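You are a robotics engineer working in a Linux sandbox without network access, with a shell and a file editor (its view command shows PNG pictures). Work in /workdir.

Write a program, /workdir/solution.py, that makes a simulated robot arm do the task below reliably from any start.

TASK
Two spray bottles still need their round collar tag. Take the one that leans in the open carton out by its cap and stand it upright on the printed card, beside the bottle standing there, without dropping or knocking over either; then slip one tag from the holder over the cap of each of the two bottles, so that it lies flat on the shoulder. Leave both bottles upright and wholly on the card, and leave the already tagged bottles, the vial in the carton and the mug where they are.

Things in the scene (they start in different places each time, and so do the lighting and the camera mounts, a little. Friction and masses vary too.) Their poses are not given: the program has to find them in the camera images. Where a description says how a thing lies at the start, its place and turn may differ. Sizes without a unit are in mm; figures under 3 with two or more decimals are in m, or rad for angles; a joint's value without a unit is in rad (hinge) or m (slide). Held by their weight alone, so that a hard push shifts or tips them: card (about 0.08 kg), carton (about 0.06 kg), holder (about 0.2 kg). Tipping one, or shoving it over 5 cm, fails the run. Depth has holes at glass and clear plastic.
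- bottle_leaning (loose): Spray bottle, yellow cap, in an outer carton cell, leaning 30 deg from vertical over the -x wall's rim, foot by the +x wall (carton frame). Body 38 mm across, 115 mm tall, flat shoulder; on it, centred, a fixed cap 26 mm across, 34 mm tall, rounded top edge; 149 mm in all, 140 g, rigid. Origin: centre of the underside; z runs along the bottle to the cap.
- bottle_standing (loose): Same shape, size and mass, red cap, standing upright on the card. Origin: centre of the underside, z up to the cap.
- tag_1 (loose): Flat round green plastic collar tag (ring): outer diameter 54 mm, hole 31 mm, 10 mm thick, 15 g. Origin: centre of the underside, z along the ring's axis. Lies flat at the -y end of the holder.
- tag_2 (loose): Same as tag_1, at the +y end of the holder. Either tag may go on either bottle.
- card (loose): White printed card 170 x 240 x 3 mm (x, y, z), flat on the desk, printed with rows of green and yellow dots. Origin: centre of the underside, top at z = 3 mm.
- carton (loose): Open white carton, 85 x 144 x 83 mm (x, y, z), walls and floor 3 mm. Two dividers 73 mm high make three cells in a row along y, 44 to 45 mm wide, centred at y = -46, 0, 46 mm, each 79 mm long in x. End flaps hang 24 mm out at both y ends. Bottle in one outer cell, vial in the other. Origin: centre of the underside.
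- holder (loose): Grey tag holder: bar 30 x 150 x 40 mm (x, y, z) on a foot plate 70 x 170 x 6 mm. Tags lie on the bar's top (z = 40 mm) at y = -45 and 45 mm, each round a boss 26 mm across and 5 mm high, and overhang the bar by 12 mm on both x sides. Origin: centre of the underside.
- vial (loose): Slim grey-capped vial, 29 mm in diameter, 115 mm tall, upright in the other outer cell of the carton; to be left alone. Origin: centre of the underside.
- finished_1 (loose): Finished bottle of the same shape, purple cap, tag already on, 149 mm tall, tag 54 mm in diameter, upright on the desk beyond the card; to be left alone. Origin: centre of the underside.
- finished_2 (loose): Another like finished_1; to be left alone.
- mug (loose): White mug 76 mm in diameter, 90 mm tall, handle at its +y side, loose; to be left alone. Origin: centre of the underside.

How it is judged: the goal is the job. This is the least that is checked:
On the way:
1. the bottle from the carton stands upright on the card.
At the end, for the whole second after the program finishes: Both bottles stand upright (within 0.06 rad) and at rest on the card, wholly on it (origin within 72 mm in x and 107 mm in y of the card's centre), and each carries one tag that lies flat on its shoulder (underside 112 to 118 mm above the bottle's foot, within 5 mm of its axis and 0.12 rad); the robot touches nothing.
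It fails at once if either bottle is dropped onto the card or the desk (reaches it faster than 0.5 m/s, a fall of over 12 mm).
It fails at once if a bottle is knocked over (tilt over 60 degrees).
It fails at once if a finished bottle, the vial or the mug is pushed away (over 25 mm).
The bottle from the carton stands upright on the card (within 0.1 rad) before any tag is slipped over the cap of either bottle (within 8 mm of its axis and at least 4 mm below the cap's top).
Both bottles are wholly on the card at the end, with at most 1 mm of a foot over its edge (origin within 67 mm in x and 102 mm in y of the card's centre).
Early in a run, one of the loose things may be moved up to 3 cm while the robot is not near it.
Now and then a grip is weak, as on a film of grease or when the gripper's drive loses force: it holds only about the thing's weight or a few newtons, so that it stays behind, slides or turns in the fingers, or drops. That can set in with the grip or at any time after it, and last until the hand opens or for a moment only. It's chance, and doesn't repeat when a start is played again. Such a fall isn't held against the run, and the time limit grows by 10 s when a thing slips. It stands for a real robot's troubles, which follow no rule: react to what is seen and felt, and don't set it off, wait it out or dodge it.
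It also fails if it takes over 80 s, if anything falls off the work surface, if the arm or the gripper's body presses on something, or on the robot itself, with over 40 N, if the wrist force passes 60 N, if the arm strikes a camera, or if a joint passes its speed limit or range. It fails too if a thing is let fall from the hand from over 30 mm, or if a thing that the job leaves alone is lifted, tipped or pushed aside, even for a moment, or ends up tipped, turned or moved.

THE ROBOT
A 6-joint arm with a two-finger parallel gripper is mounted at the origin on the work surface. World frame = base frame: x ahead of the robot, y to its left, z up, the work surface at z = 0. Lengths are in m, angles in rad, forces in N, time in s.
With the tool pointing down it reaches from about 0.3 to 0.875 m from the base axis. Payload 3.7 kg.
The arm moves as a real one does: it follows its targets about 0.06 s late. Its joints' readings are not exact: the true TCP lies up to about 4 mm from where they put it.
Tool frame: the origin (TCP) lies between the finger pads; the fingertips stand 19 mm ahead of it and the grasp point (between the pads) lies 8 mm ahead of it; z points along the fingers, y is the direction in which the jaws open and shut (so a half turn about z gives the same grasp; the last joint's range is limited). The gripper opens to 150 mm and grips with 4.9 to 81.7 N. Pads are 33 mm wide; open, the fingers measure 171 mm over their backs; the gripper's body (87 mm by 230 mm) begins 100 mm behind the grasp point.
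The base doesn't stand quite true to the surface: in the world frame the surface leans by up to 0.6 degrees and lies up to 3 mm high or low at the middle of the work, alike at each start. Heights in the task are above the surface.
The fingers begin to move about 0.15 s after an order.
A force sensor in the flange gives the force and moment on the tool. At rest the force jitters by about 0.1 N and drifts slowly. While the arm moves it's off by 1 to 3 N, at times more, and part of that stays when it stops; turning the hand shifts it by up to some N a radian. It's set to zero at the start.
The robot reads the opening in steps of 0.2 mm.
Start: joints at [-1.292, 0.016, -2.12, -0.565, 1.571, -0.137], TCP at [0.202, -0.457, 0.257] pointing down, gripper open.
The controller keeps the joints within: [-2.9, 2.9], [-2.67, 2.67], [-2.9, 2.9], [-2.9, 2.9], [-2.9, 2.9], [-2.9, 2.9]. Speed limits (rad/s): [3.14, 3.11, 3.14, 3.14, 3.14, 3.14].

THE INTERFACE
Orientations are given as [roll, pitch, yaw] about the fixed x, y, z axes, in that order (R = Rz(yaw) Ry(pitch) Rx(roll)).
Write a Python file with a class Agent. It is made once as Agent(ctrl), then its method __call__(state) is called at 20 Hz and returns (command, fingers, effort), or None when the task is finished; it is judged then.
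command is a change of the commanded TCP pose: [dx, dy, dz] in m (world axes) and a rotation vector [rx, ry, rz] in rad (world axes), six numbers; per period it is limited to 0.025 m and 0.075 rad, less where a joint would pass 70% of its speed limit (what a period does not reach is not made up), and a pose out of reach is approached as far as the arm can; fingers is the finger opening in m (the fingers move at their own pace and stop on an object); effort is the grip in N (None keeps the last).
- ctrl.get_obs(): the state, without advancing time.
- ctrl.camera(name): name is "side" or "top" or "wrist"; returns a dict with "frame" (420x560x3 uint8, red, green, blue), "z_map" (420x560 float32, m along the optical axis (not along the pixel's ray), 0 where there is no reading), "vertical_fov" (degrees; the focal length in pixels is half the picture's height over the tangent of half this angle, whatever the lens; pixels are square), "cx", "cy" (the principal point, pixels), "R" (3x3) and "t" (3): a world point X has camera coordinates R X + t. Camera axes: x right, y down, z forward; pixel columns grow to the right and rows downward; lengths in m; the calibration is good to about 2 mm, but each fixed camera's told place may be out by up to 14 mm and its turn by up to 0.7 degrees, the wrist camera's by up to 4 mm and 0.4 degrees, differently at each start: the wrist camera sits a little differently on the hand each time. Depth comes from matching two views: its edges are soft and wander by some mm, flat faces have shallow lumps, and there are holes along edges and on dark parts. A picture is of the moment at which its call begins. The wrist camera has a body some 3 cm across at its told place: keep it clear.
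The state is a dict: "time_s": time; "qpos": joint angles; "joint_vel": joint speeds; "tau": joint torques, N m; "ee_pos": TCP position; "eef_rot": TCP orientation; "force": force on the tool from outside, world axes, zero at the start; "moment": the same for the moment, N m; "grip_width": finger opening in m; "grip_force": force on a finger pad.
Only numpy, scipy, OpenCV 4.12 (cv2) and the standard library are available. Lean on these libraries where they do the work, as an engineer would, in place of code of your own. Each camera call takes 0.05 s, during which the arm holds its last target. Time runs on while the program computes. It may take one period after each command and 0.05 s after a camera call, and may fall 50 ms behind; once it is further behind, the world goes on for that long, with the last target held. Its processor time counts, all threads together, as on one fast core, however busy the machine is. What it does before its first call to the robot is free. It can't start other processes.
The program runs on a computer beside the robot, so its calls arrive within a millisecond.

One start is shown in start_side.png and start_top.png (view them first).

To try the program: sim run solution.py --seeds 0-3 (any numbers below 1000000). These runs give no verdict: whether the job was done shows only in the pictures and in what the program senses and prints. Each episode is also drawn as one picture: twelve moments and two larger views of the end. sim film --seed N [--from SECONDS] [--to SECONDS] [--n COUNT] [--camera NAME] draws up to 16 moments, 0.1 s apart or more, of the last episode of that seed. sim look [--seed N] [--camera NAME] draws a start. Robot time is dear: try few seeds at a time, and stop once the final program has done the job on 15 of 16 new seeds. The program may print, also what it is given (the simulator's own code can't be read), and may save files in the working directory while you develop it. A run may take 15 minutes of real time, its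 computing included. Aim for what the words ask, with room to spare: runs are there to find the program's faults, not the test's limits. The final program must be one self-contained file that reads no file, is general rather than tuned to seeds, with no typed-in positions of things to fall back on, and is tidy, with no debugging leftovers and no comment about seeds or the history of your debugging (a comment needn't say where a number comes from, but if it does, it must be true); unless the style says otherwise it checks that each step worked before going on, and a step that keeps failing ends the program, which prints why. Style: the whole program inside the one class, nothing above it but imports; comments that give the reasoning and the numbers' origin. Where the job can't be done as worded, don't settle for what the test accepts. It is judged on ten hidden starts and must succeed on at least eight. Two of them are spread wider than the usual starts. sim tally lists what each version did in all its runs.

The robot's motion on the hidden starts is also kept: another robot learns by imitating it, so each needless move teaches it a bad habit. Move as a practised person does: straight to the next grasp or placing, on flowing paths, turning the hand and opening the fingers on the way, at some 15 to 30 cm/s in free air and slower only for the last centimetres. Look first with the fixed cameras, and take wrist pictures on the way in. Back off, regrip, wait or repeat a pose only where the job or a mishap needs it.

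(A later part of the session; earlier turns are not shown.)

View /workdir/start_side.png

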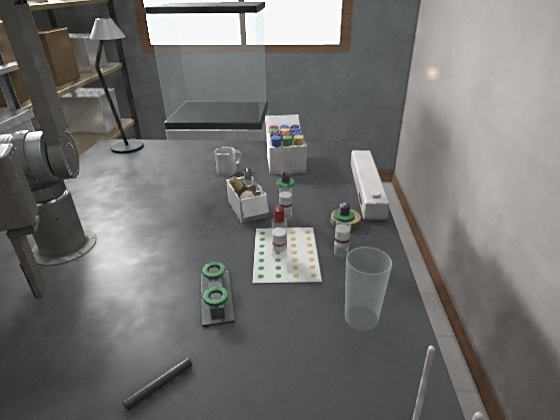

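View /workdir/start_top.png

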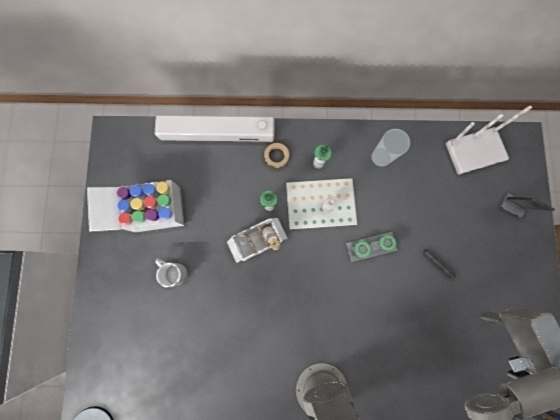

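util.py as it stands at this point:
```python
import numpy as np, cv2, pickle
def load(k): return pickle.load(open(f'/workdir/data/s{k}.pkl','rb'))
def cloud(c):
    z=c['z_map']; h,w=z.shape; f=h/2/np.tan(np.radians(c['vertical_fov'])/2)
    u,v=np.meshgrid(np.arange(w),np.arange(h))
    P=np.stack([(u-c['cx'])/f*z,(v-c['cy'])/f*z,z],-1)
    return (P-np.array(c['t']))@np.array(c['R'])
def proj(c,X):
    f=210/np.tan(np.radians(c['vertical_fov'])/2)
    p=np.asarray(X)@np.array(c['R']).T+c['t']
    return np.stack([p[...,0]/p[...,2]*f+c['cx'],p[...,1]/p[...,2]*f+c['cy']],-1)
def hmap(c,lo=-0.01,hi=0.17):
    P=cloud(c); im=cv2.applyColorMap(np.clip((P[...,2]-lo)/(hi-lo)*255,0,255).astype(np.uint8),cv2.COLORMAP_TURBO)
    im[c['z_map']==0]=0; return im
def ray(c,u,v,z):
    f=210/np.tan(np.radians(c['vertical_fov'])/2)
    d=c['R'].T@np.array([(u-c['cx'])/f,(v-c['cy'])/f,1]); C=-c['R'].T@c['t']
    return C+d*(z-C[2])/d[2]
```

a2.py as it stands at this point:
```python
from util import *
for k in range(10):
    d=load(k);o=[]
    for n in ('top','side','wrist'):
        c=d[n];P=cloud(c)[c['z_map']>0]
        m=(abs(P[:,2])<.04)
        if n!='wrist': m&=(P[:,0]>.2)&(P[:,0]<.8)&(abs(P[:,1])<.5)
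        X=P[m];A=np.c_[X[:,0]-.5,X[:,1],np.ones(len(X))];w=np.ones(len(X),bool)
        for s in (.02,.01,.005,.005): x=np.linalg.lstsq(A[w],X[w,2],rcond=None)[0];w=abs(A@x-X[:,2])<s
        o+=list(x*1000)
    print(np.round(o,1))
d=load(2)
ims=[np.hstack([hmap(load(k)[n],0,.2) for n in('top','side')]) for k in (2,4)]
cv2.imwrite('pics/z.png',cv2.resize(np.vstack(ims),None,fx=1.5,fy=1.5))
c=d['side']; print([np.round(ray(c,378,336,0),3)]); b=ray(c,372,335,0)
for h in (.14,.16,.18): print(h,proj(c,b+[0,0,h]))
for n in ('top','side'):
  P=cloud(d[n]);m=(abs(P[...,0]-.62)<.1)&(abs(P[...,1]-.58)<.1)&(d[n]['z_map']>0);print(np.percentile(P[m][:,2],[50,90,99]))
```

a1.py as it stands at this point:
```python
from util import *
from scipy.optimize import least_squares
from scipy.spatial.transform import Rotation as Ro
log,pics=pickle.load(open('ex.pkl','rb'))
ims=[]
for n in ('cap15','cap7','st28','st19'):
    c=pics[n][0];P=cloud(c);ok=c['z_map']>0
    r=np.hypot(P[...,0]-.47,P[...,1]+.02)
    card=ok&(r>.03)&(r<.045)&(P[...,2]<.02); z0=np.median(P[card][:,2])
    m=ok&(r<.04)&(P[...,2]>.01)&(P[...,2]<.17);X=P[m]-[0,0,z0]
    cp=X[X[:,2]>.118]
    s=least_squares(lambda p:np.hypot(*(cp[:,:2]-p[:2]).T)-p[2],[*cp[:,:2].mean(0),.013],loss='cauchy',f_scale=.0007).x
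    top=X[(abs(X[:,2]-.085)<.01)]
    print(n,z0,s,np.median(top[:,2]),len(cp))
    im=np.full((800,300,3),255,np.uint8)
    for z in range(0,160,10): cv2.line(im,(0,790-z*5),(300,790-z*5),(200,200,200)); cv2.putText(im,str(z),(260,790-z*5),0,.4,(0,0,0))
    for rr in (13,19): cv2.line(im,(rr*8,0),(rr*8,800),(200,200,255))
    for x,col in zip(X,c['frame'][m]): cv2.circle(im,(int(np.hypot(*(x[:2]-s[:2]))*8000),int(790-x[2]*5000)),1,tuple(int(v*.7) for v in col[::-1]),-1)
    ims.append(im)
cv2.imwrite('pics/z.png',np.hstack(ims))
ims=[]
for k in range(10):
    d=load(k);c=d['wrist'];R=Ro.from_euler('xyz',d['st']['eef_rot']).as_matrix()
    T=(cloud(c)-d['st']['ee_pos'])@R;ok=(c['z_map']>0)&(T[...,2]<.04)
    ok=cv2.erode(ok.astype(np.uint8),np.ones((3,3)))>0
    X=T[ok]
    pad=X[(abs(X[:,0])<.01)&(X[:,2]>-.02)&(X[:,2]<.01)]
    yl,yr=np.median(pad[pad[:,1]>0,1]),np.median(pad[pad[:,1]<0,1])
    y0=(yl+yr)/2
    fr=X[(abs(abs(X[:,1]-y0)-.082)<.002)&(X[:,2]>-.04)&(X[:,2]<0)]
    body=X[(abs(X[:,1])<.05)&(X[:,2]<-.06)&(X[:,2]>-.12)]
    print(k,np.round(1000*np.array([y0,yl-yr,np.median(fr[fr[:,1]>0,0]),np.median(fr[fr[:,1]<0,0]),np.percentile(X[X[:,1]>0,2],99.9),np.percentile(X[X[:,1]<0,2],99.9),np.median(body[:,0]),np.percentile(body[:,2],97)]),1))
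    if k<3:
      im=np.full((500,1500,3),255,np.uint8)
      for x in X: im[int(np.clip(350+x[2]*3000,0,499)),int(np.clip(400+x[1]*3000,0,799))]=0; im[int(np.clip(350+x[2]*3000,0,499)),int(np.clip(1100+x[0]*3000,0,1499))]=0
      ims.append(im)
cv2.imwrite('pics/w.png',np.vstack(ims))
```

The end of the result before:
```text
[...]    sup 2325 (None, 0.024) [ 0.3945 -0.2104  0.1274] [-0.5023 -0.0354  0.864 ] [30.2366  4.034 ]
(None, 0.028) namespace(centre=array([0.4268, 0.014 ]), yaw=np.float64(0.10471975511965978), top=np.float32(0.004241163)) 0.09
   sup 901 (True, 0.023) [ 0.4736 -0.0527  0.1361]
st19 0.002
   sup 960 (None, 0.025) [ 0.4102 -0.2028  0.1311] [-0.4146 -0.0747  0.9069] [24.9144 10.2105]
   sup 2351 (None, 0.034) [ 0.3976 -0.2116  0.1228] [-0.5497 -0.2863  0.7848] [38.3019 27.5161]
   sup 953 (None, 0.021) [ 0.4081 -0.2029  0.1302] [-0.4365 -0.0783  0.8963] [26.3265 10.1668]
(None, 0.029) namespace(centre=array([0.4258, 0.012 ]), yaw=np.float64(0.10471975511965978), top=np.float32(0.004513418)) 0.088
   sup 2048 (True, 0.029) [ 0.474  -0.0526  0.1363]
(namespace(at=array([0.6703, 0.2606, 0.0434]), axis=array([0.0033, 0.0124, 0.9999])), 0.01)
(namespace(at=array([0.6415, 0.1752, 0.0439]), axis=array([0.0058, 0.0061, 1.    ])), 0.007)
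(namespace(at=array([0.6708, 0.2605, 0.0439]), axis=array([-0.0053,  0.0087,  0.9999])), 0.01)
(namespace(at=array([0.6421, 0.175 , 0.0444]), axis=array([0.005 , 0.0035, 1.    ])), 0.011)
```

```bash
cd /workdir; mkdir -p rec; cat > devtail.py <<'E'


import pickle, os, time
Base = Agent
class Rec:
    def __init__(s, c): s.c=c; s.shots=[]
    def camera(s, n):
        r=s.c.camera(n); s.shots.append((n,s.a.state,r)); return r
    def get_obs(s): return s.c.get_obs()
class Agent(Base):
    def __init__(s, ctrl):
        np.set_printoptions(precision=1,suppress=True,linewidth=200)
        r=Rec(ctrl); r.a=s; Base.__init__(s,r); s.log=[]; s.ev=[]
        def fmt(o):
            if hasattr(o,'at'): return f"at{o.at*1000} ax{np.round(o.axis[:2]*57.3,1)}"
            return str(o)
        def wrap(n,show):
            f=getattr(s,n)
            def g(*a,**k):
                r=f(*a,**k); s.ev.append(f"{s.state['time_s']:.2f} {n} {show(a,r)}"); return r
            setattr(s,n,g)
        wrap('refine_bottle',lambda a,r:fmt(a[1])+f' sup{s.sup}')
        wrap('refine_upright',lambda a,r:f"{a[1].colour} {r} "+fmt(a[1])+f' sup{s.sup}')
        wrap('held_bottle',lambda a,r:fmt(a[2])+' -> '+fmt(r)+f' sup{s.sup}')
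        wrap('held_tag',lambda a,r:fmt(a[1])+' -> '+fmt(r))
        wrap('measure_tag',lambda a,r:fmt(r))
        wrap('refine_card',lambda a,r:f"{s.card.centre*1000} {s.card.yaw:.2f} {s.card.top*1000:.1f}")
        wrap('choose_bottle_grasp',lambda a,r:np.degrees(r))
        wrap('choose_tag_yaw',lambda a,r:f"{np.degrees(r):.0f} bar {a[0].bar}")
        wrap('choose_spot',lambda a,r:f"{r[0]*1000} {np.degrees(r[1]):.0f}")
        s.sup=0; f=s.fit_bottle
        def fb(*a,**k):
            r=f(*a,**k); s.sup=r[2]; return r
        s.fit_bottle=fb
    def __call__(s, st):
        try: r=Base.__call__(s,st)
        except Exception:
            import traceback; print(traceback.format_exc()); r=None
        if r is not None and 'fault' in globals(): r=fault(s,st,r)
        s.log.append(dict(st,sent=s.sent.copy(),op=s.opening,held=s.held_width))
        if r is None:
            k=len(os.listdir('/workdir/rec'))
            s.ctrl.camera('side'); s.ctrl.camera('wrist')
            pickle.dump((s.log,s.ctrl.shots,s.ev),open(f'/workdir/rec/r{k}.pkl','wb')); print('rec',k,'t',round(st['time_s'],1))
            if VERBOSE: print('\n'.join(s.ev))
        return r
E
cat > go.sh <<'E'
#!/bin/bash
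# go.sh seeds verbose [faultfile]
cat solution.py devtail.py $3 > dev.py; echo "VERBOSE=$2" >> dev.py; sim run dev.py --seeds $1
E
chmod +x go.sh; ./go.sh 1 1
```

```text
seed 1: ran (21.62 s, 0.28 s of it while the program computed)
  peaks (forces smoothed over 0.04 s; joint_speed as a share of its limit): {'wrist_N': 15.36, 'joint_speed': 0.55}
  printed:
    rec 0 t 20.2
    0.00 choose_bottle_grasp [22.  0.]
    1.62 refine_bottle at[ 394.1 -210.2  128.9] ax[-29.1  -1.1] sup2755
    2.02 refine_bottle at[ 394.5 -210.8  129.1] ax[-28.8  -2. ] sup3600
    3.67 choose_spot [422.8  29.9] 4
    5.17 refine_card [426.8  14. ] 0.10 4.5
    5.17 refine_upright red True at[473.9 -52.8 136.3] ax[0.4 0.3] sup2584
    5.28 held_bottle at[ 0.6 -0.   9.4] ax[-21.5   0. ] -> at[0.4 0.  9.8] ax[-21.3   0. ] sup5513
    5.28 choose_spot [425.2  28.9] 4
    5.62 held_bottle at[0.4 0.  9.8] ax[-21.3   0. ] -> at[0.4 0.  9.6] ax[-21.4   0. ] sup5519
    7.22 refine_upright yellow True at[426.3  28.6 136.7] ax[0.4 0.3] sup4347
    7.22 refine_upright red True at[474.3 -53.2 136.5] ax[0.4 0.3] sup5116
    7.22 choose_tag_yaw 56 bar -1.8868492354734736
    8.28 measure_tag at[641.4 175.3  44.5] ax[-0.2 -0.2]
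    8.68 measure_tag at[641.6 175.2  44.4] ax[-0.6  0.3]
    11.03 measure_tag at[494.6 -27.5 200.1] ax[0.  0.6]
    11.03 held_tag at[ 0.   0.  15.5] ax[-0.  0.] -> at[ 0.3  0.1 15. ] ax[-0.  0.]
    11.03 refine_upright red True at[474.6 -53.6 136.4] ax[0.4 0.3] sup814
    13.22 measure_tag at[474.1 -53.9 124.4] ax[ 0.1 -0.1]
    13.22 choose_tag_yaw 56 bar -1.8868492354734736
    14.72 measure_tag at[670.2 260.6  43.6] ax[-0.3 -0.2]
    15.12 measure_tag at[670.2 260.5  43.9] ax[0.  0.3]
    17.68 measure_tag at[450.2  50.8 200.9] ax[0.2 0.3]
    17.68 held_tag at[ 0.   0.  15.5] ax[-0.  0.] -> at[ 0.4  0.  14.8] ax[-0.  0.]
    17.68 refine_upright yellow True at[426.9  27.6 136.2] ax[0.4 0.3] sup802
    19.93 measure_tag at[426.3  27.4 124.1] ax[ 0.2 -0.1]
seed 1 drawn, picture: /workdir/pics/film_12_1.png
1 run
```

View /workdir/pics/film_12_1.png

```bash
cd /workdir; cat > show.py <<'E'
from util import *
import sys
k=sys.argv[1]; log,shots,ev=pickle.load(open(f'rec/r{k}.pkl','rb'))
ims=[]
for n,st,c in shots:
    if n!='wrist' or st['time_s']==0: continue
    im=cv2.resize(c['frame'][:360,:,::-1],None,fx=.8,fy=.8); cv2.putText(im,f"{st['time_s']:.2f}",(5,20),0,.7,(0,0,255),2); ims.append(im)
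ims=ims[int(sys.argv[2]) if len(sys.argv)>2 else 0:][:20]
while len(ims)%4: ims.append(ims[0]*0)
cv2.imwrite('pics/z.png',np.vstack([np.hstack(ims[i:i+4]) for i in range(0,len(ims),4)]))
t=np.array([s['time_s'] for s in log]);P=np.array([s['ee_pos'] for s in log]);F=np.array([s['force'] for s in log])
v=np.r_[0,np.linalg.norm(np.diff(P,axis=0),axis=1)/np.diff(t)]
im=np.full((1000,1800,3),255,np.uint8);sx=1750/t[-1]
def pl(y,row,sc,col,name,base=190):
    cv2.polylines(im,[np.c_[t*sx+30,row*200+base-y*sc].astype(int)],False,col); cv2.line(im,(0,row*200+base),(1800,row*200+base),(200,200,200)); cv2.putText(im,name,(30,row*200+20),0,.5,(0,0,0))
for s in range(int(t[-1])+1): cv2.line(im,(int(s*sx+30),0),(int(s*sx+30),1000),(230,230,230)); cv2.putText(im,str(s),(int(s*sx+30),995),0,.4,(0,0,0))
pl(v,0,500,(0,0,0),'speed 0.38 full');pl(P[:,2],1,600,(0,0,0),'z 0.32 full')
for i,c in enumerate(((0,0,255),(0,160,0),(255,0,0))): pl(F[:,i],2,10,c,'F 10px/N',150)
pl(np.array([s['grip_width'] for s in log]),3,1200,(0,0,0),'width/force');pl(np.array([s['grip_force'] for s in log]),3,5,(0,0,255),'')
E=(P-np.array([s['sent'][:3] for s in log]))
for i,c in enumerate(((0,0,255),(0,160,0),(255,0,0))): pl(E[:,i],4,5000,c,'err 5px/mm',100)
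cv2.imwrite('pics/w.png',im)
E
python3 show.py 0; python3 -c "
import pickle,numpy as np
log,_,_=pickle.load(open('rec/r0.pkl','rb'))
for s in log:
  if 5.6<s['time_s']<7 or 11<s['time_s']<13: print(round(s['time_s'],2),np.round(s['ee_pos']*1000,1),np.round(s['sent'][:3]*1000,1),np.round(s['force'],1),round(s['grip_width'],4),round(s['grip_force'],1))
"
```

View /workdir/pics/z.png

View /workdir/pics/w.png

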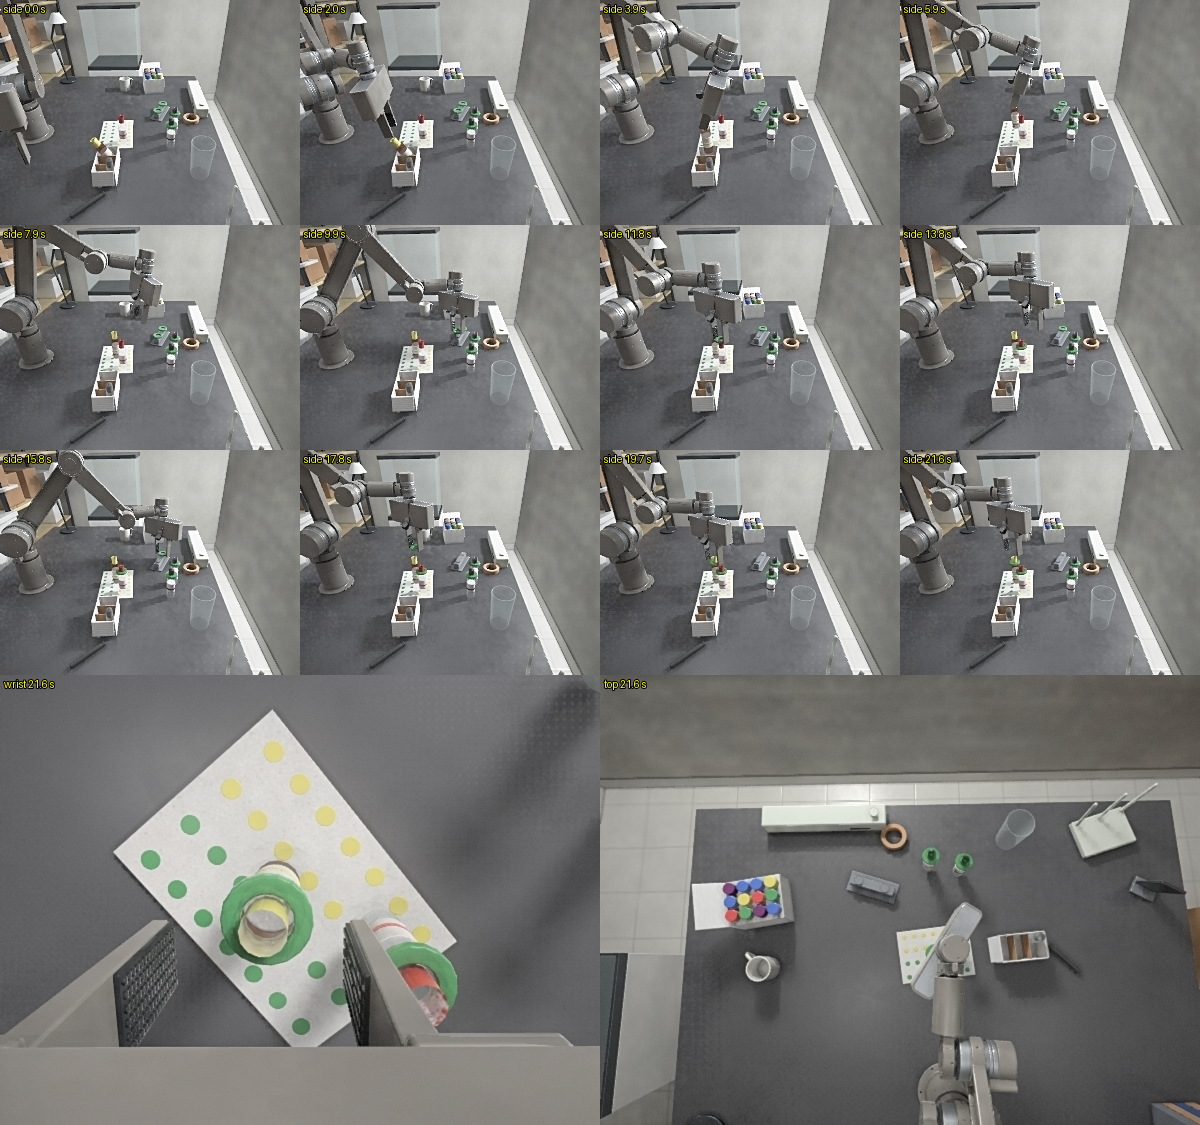

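```text
5.62 [428.7  30.3 207.1] [428.8  30.1 191.2] [ 3.   7.5 -3.5] 0.0254 25.0
5.72 [427.3  30.4 196.7] [429.   30.  184.9] [ 1.8  7.2 -4.4] 0.0254 25.0
5.78 [429.2  30.3 193.1] [429.2  30.  179.1] [ 3.6  7.6 -2.9] 0.0254 25.0
5.83 [430.5  30.2 187.7] [429.3  29.9 173.8] [ 3.8  7.  -3.3] 0.0254 25.0
5.88 [430.2  30.1 181.4] [429.4  29.9 169. ] [ 3.5  7.1 -4. ] 0.0254 25.0
5.92 [429.7  30.1 175.5] [429.4  29.9 164.3] [ 2.7  7.7 -5.1] 0.0254 25.0
5.97 [429.5  30.1 170.3] [429.4  29.9 159.9] [ 2.1  6.7 -4.4] 0.0254 25.0
6.03 [429.6  30.1 165.6] [429.4  29.9 156.1] [ 3.8  6.8 -4.1] 0.0254 25.0
6.08 [429.7  30.1 161.3] [429.4  29.9 153.1] [ 4.   6.5 -3.1] 0.0254 25.0
6.12 [429.7  30.1 157.4] [429.4  29.9 151. ] [ 3.7  7.5 -4.3] 0.0254 25.0
6.17 [429.4  30.  154. ] [429.4  29.9 149.4] [ 3.1  7.  -4.2] 0.0254 25.0
6.22 [429.3  30.  151.5] [429.4  29.9 148.2] [ 3.3  7.7 -4.1] 0.0254 25.0
6.28 [429.3  29.9 149.9] [429.4  29.9 146.9] [ 3.2  7.1 -3.9] 0.0254 25.0
6.33 [429.6  29.9 148.8] [429.4  29.9 145.7] [ 3.2  7.2 -4.3] 0.0254 25.0
6.38 [429.8  29.8 147.8] [429.4  29.9 144.5] [ 2.9  7.3 -3.9] 0.0254 25.0
6.42 [429.9  29.8 146.6] [429.4  29.9 143.6] [ 3.9  7.6 -3.5] 0.0254 25.0
6.47 [430.   29.7 145.6] [430.   29.7 145.6] [ 1.2  6.  15.3] 0.0254 25.0
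6.53 [431.   29.7 145.7] [430.   29.7 145.6] [1.8 7.1 9.7] 0.0254 25.0
6.58 [430.8  29.6 145.8] [430.   29.7 145.6] [ 3.6  7.3 -4. ] 0.0254 25.0
6.62 [430.4  29.6 145.8] [430.   29.7 145.6] [ 3.8  7.4 -3.6] 0.0254 25.0
6.67 [430.3  29.6 145.7] [430.   29.7 145.6] [ 3.9  6.9 -2.8] 0.0254 25.0
6.72 [430.2  29.6 145.7] [430.   29.7 145.6] [ 3.9  6.8 -2. ] 0.0293 0.0
6.78 [430.1  29.6 145.7] [430.2  29.7 146.2] [ 3.9  7.2 -2.2] 0.0365 0.0
6.83 [430.   29.6 145.7] [430.9  29.8 147.8] [ 3.8  7.3 -2.3] 0.0447 0.0
6.88 [429.8  29.6 145.9] [432.3  29.9 151.2] [ 3.8  7.4 -2.9] 0.0532 0.0
6.92 [430.   29.6 147.1] [434.3  30.  156.2] [ 3.1  7.5 -3.7] 0.0577 0.0
6.97 [430.9  29.5 150.1] [436.8  30.2 162.3] [ 2.6  7.5 -3.7] 0.0592 0.0
11.03 [494.3 -27.7 215.1] [482.4 -42.4 213.2] [-2.6 10.3  0.2] 0.054 12.0
11.12 [486.4 -38.5 215.8] [478.7 -47.5 212.2] [-0.4 12.1 -0.2] 0.054 12.0
11.18 [483.5 -42.5 215.2] [476.3 -50.8 210. ] [-1.1 11.5  0.7] 0.054 12.0
11.22 [479.9 -47.2 213.8] [475.1 -52.5 206.4] [-1.7 11.   0.4] 0.054 12.0
11.28 [477.1 -50.9 211.5] [474.7 -53.1 202.1] [-1.6 10.9  0.2] 0.054 12.0
11.32 [475.6 -52.9 208.4] [474.7 -53.2 197.3] [-1.8 11.4  0.8] 0.054 12.0
11.38 [475.1 -53.6 204.2] [474.6 -53.3 192.8] [-0.9 11.   1.1] 0.054 12.0
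11.43 [474.9 -53.6 199.2] [474.6 -53.4 188.7] [-1.1 10.8 -0.5] 0.054 12.0
11.47 [474.7 -53.6 194. ] [474.6 -53.5 185.3] [-0.8 10.3 -0.7] 0.054 12.0
11.53 [474.4 -53.5 189.3] [474.6 -53.5 182.5] [-1.2 10.2 -0.7] 0.054 12.0
11.57 [474.2 -53.4 185.4] [474.5 -53.5 180.3] [-1.5 10.8 -0.4] 0.054 12.0
11.62 [474.2 -53.4 182.4] [474.5 -53.5 178.2] [-1.7 10.5 -0.4] 0.054 12.0
11.68 [474.3 -53.5 180.2] [474.5 -53.5 176.2] [-1.5 10.2 -0.3] 0.054 12.0
11.72 [474.6 -53.5 178.5] [474.5 -53.6 174.1] [-1.6 10.3  0.3] 0.054 12.0
11.78 [474.8 -53.6 176.8] [474.5 -53.6 172. ] [-1.4 11.1  0. ] 0.054 12.0
11.82 [474.9 -53.6 174.9] [474.5 -53.6 169.9] [-1.4 10.8  0.5] 0.054 12.0
11.88 [474.9 -53.6 172.9] [474.5 -53.6 167.6] [-1.7 10.7  0.6] 0.054 12.0
11.93 [474.8 -53.6 170.7] [474.5 -53.6 165. ] [-1.1 10.7  0.7] 0.054 12.0
11.97 [474.8 -53.6 168.3] [474.4 -53.6 162.3] [-1.2  9.9  0.7] 0.054 12.0
12.03 [474.7 -53.7 165.7] [474.4 -53.6 159.4] [-0.5 10.4  0.4] 0.054 12.0
12.07 [474.7 -53.7 162.9] [474.4 -53.7 156.5] [-0.8 11.1 -0.2] 0.054 12.0
12.12 [474.6 -53.7 159.9] [474.4 -53.7 153.6] [-0.7 10.9 -0.2] 0.054 12.0
12.18 [474.5 -53.7 156.8] [474.4 -53.7 150.6] [-1.7 11.1  0.2] 0.054 12.0
12.22 [474.4 -53.8 153.8] [474.3 -53.7 147.7] [-1.8 11.5  1.3] 0.054 12.0
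12.28 [474.3 -53.8 150.8] [474.3 -53.7 145. ] [-1.4 11.2  0.1] 0.054 12.0
12.32 [474.3 -53.8 147.8] [474.3 -53.7 142.8] [-0.8 10.4  0. ] 0.054 12.0
12.38 [474.2 -53.8 145. ] [474.3 -53.7 141.4] [-1.6 10.4 -0.2] 0.054 12.0
12.43 [474.  -53.8 142.6] [474.3 -53.7 140.6] [-1.5 10.7  0.7] 0.054 12.0
12.47 [473.9 -53.8 140.9] [474.3 -53.7 140.4] [-1.6 11.   0.2] 0.054 12.0
12.53 [473.8 -53.8 140. ] [474.3 -53.7 140.4] [-1.6 11.   0.5] 0.054 12.0
12.57 [474.  -53.8 140. ] [474.3 -53.7 140.4] [-1.4 11.2  0.9] 0.054 12.0
12.62 [474.1 -53.8 140.1] [474.3 -53.7 140.4] [-1.4 11.3  0.8] 0.054 12.0
12.68 [474.1 -53.8 140.1] [474.3 -53.7 140.4] [-1.2 11.3  0.9] 0.054 12.0
12.72 [474.1 -53.8 140.1] [474.3 -53.7 140.4] [-1.4 11.3  0.7] 0.0579 0.0
12.78 [474.1 -53.8 140.1] [474.3 -53.7 140.9] [-1.4 11.3  0.7] 0.0651 0.0
12.82 [474.1 -53.8 140.3] [474.3 -53.7 142.6] [-1.6 11.4  0.6] 0.0718 0.0
12.88 [474.1 -53.8 140.8] [474.3 -53.7 145.9] [-1.1 11.3  0.1] 0.0746 0.0
12.93 [473.7 -53.7 142. ] [474.4 -53.7 150.9] [-0.8 10.9 -0.2] 0.0755 0.0
12.97 [473.2 -53.6 144.6] [474.4 -53.6 157.1] [-0.8 10.8 -0.7] 0.0757 0.0
```

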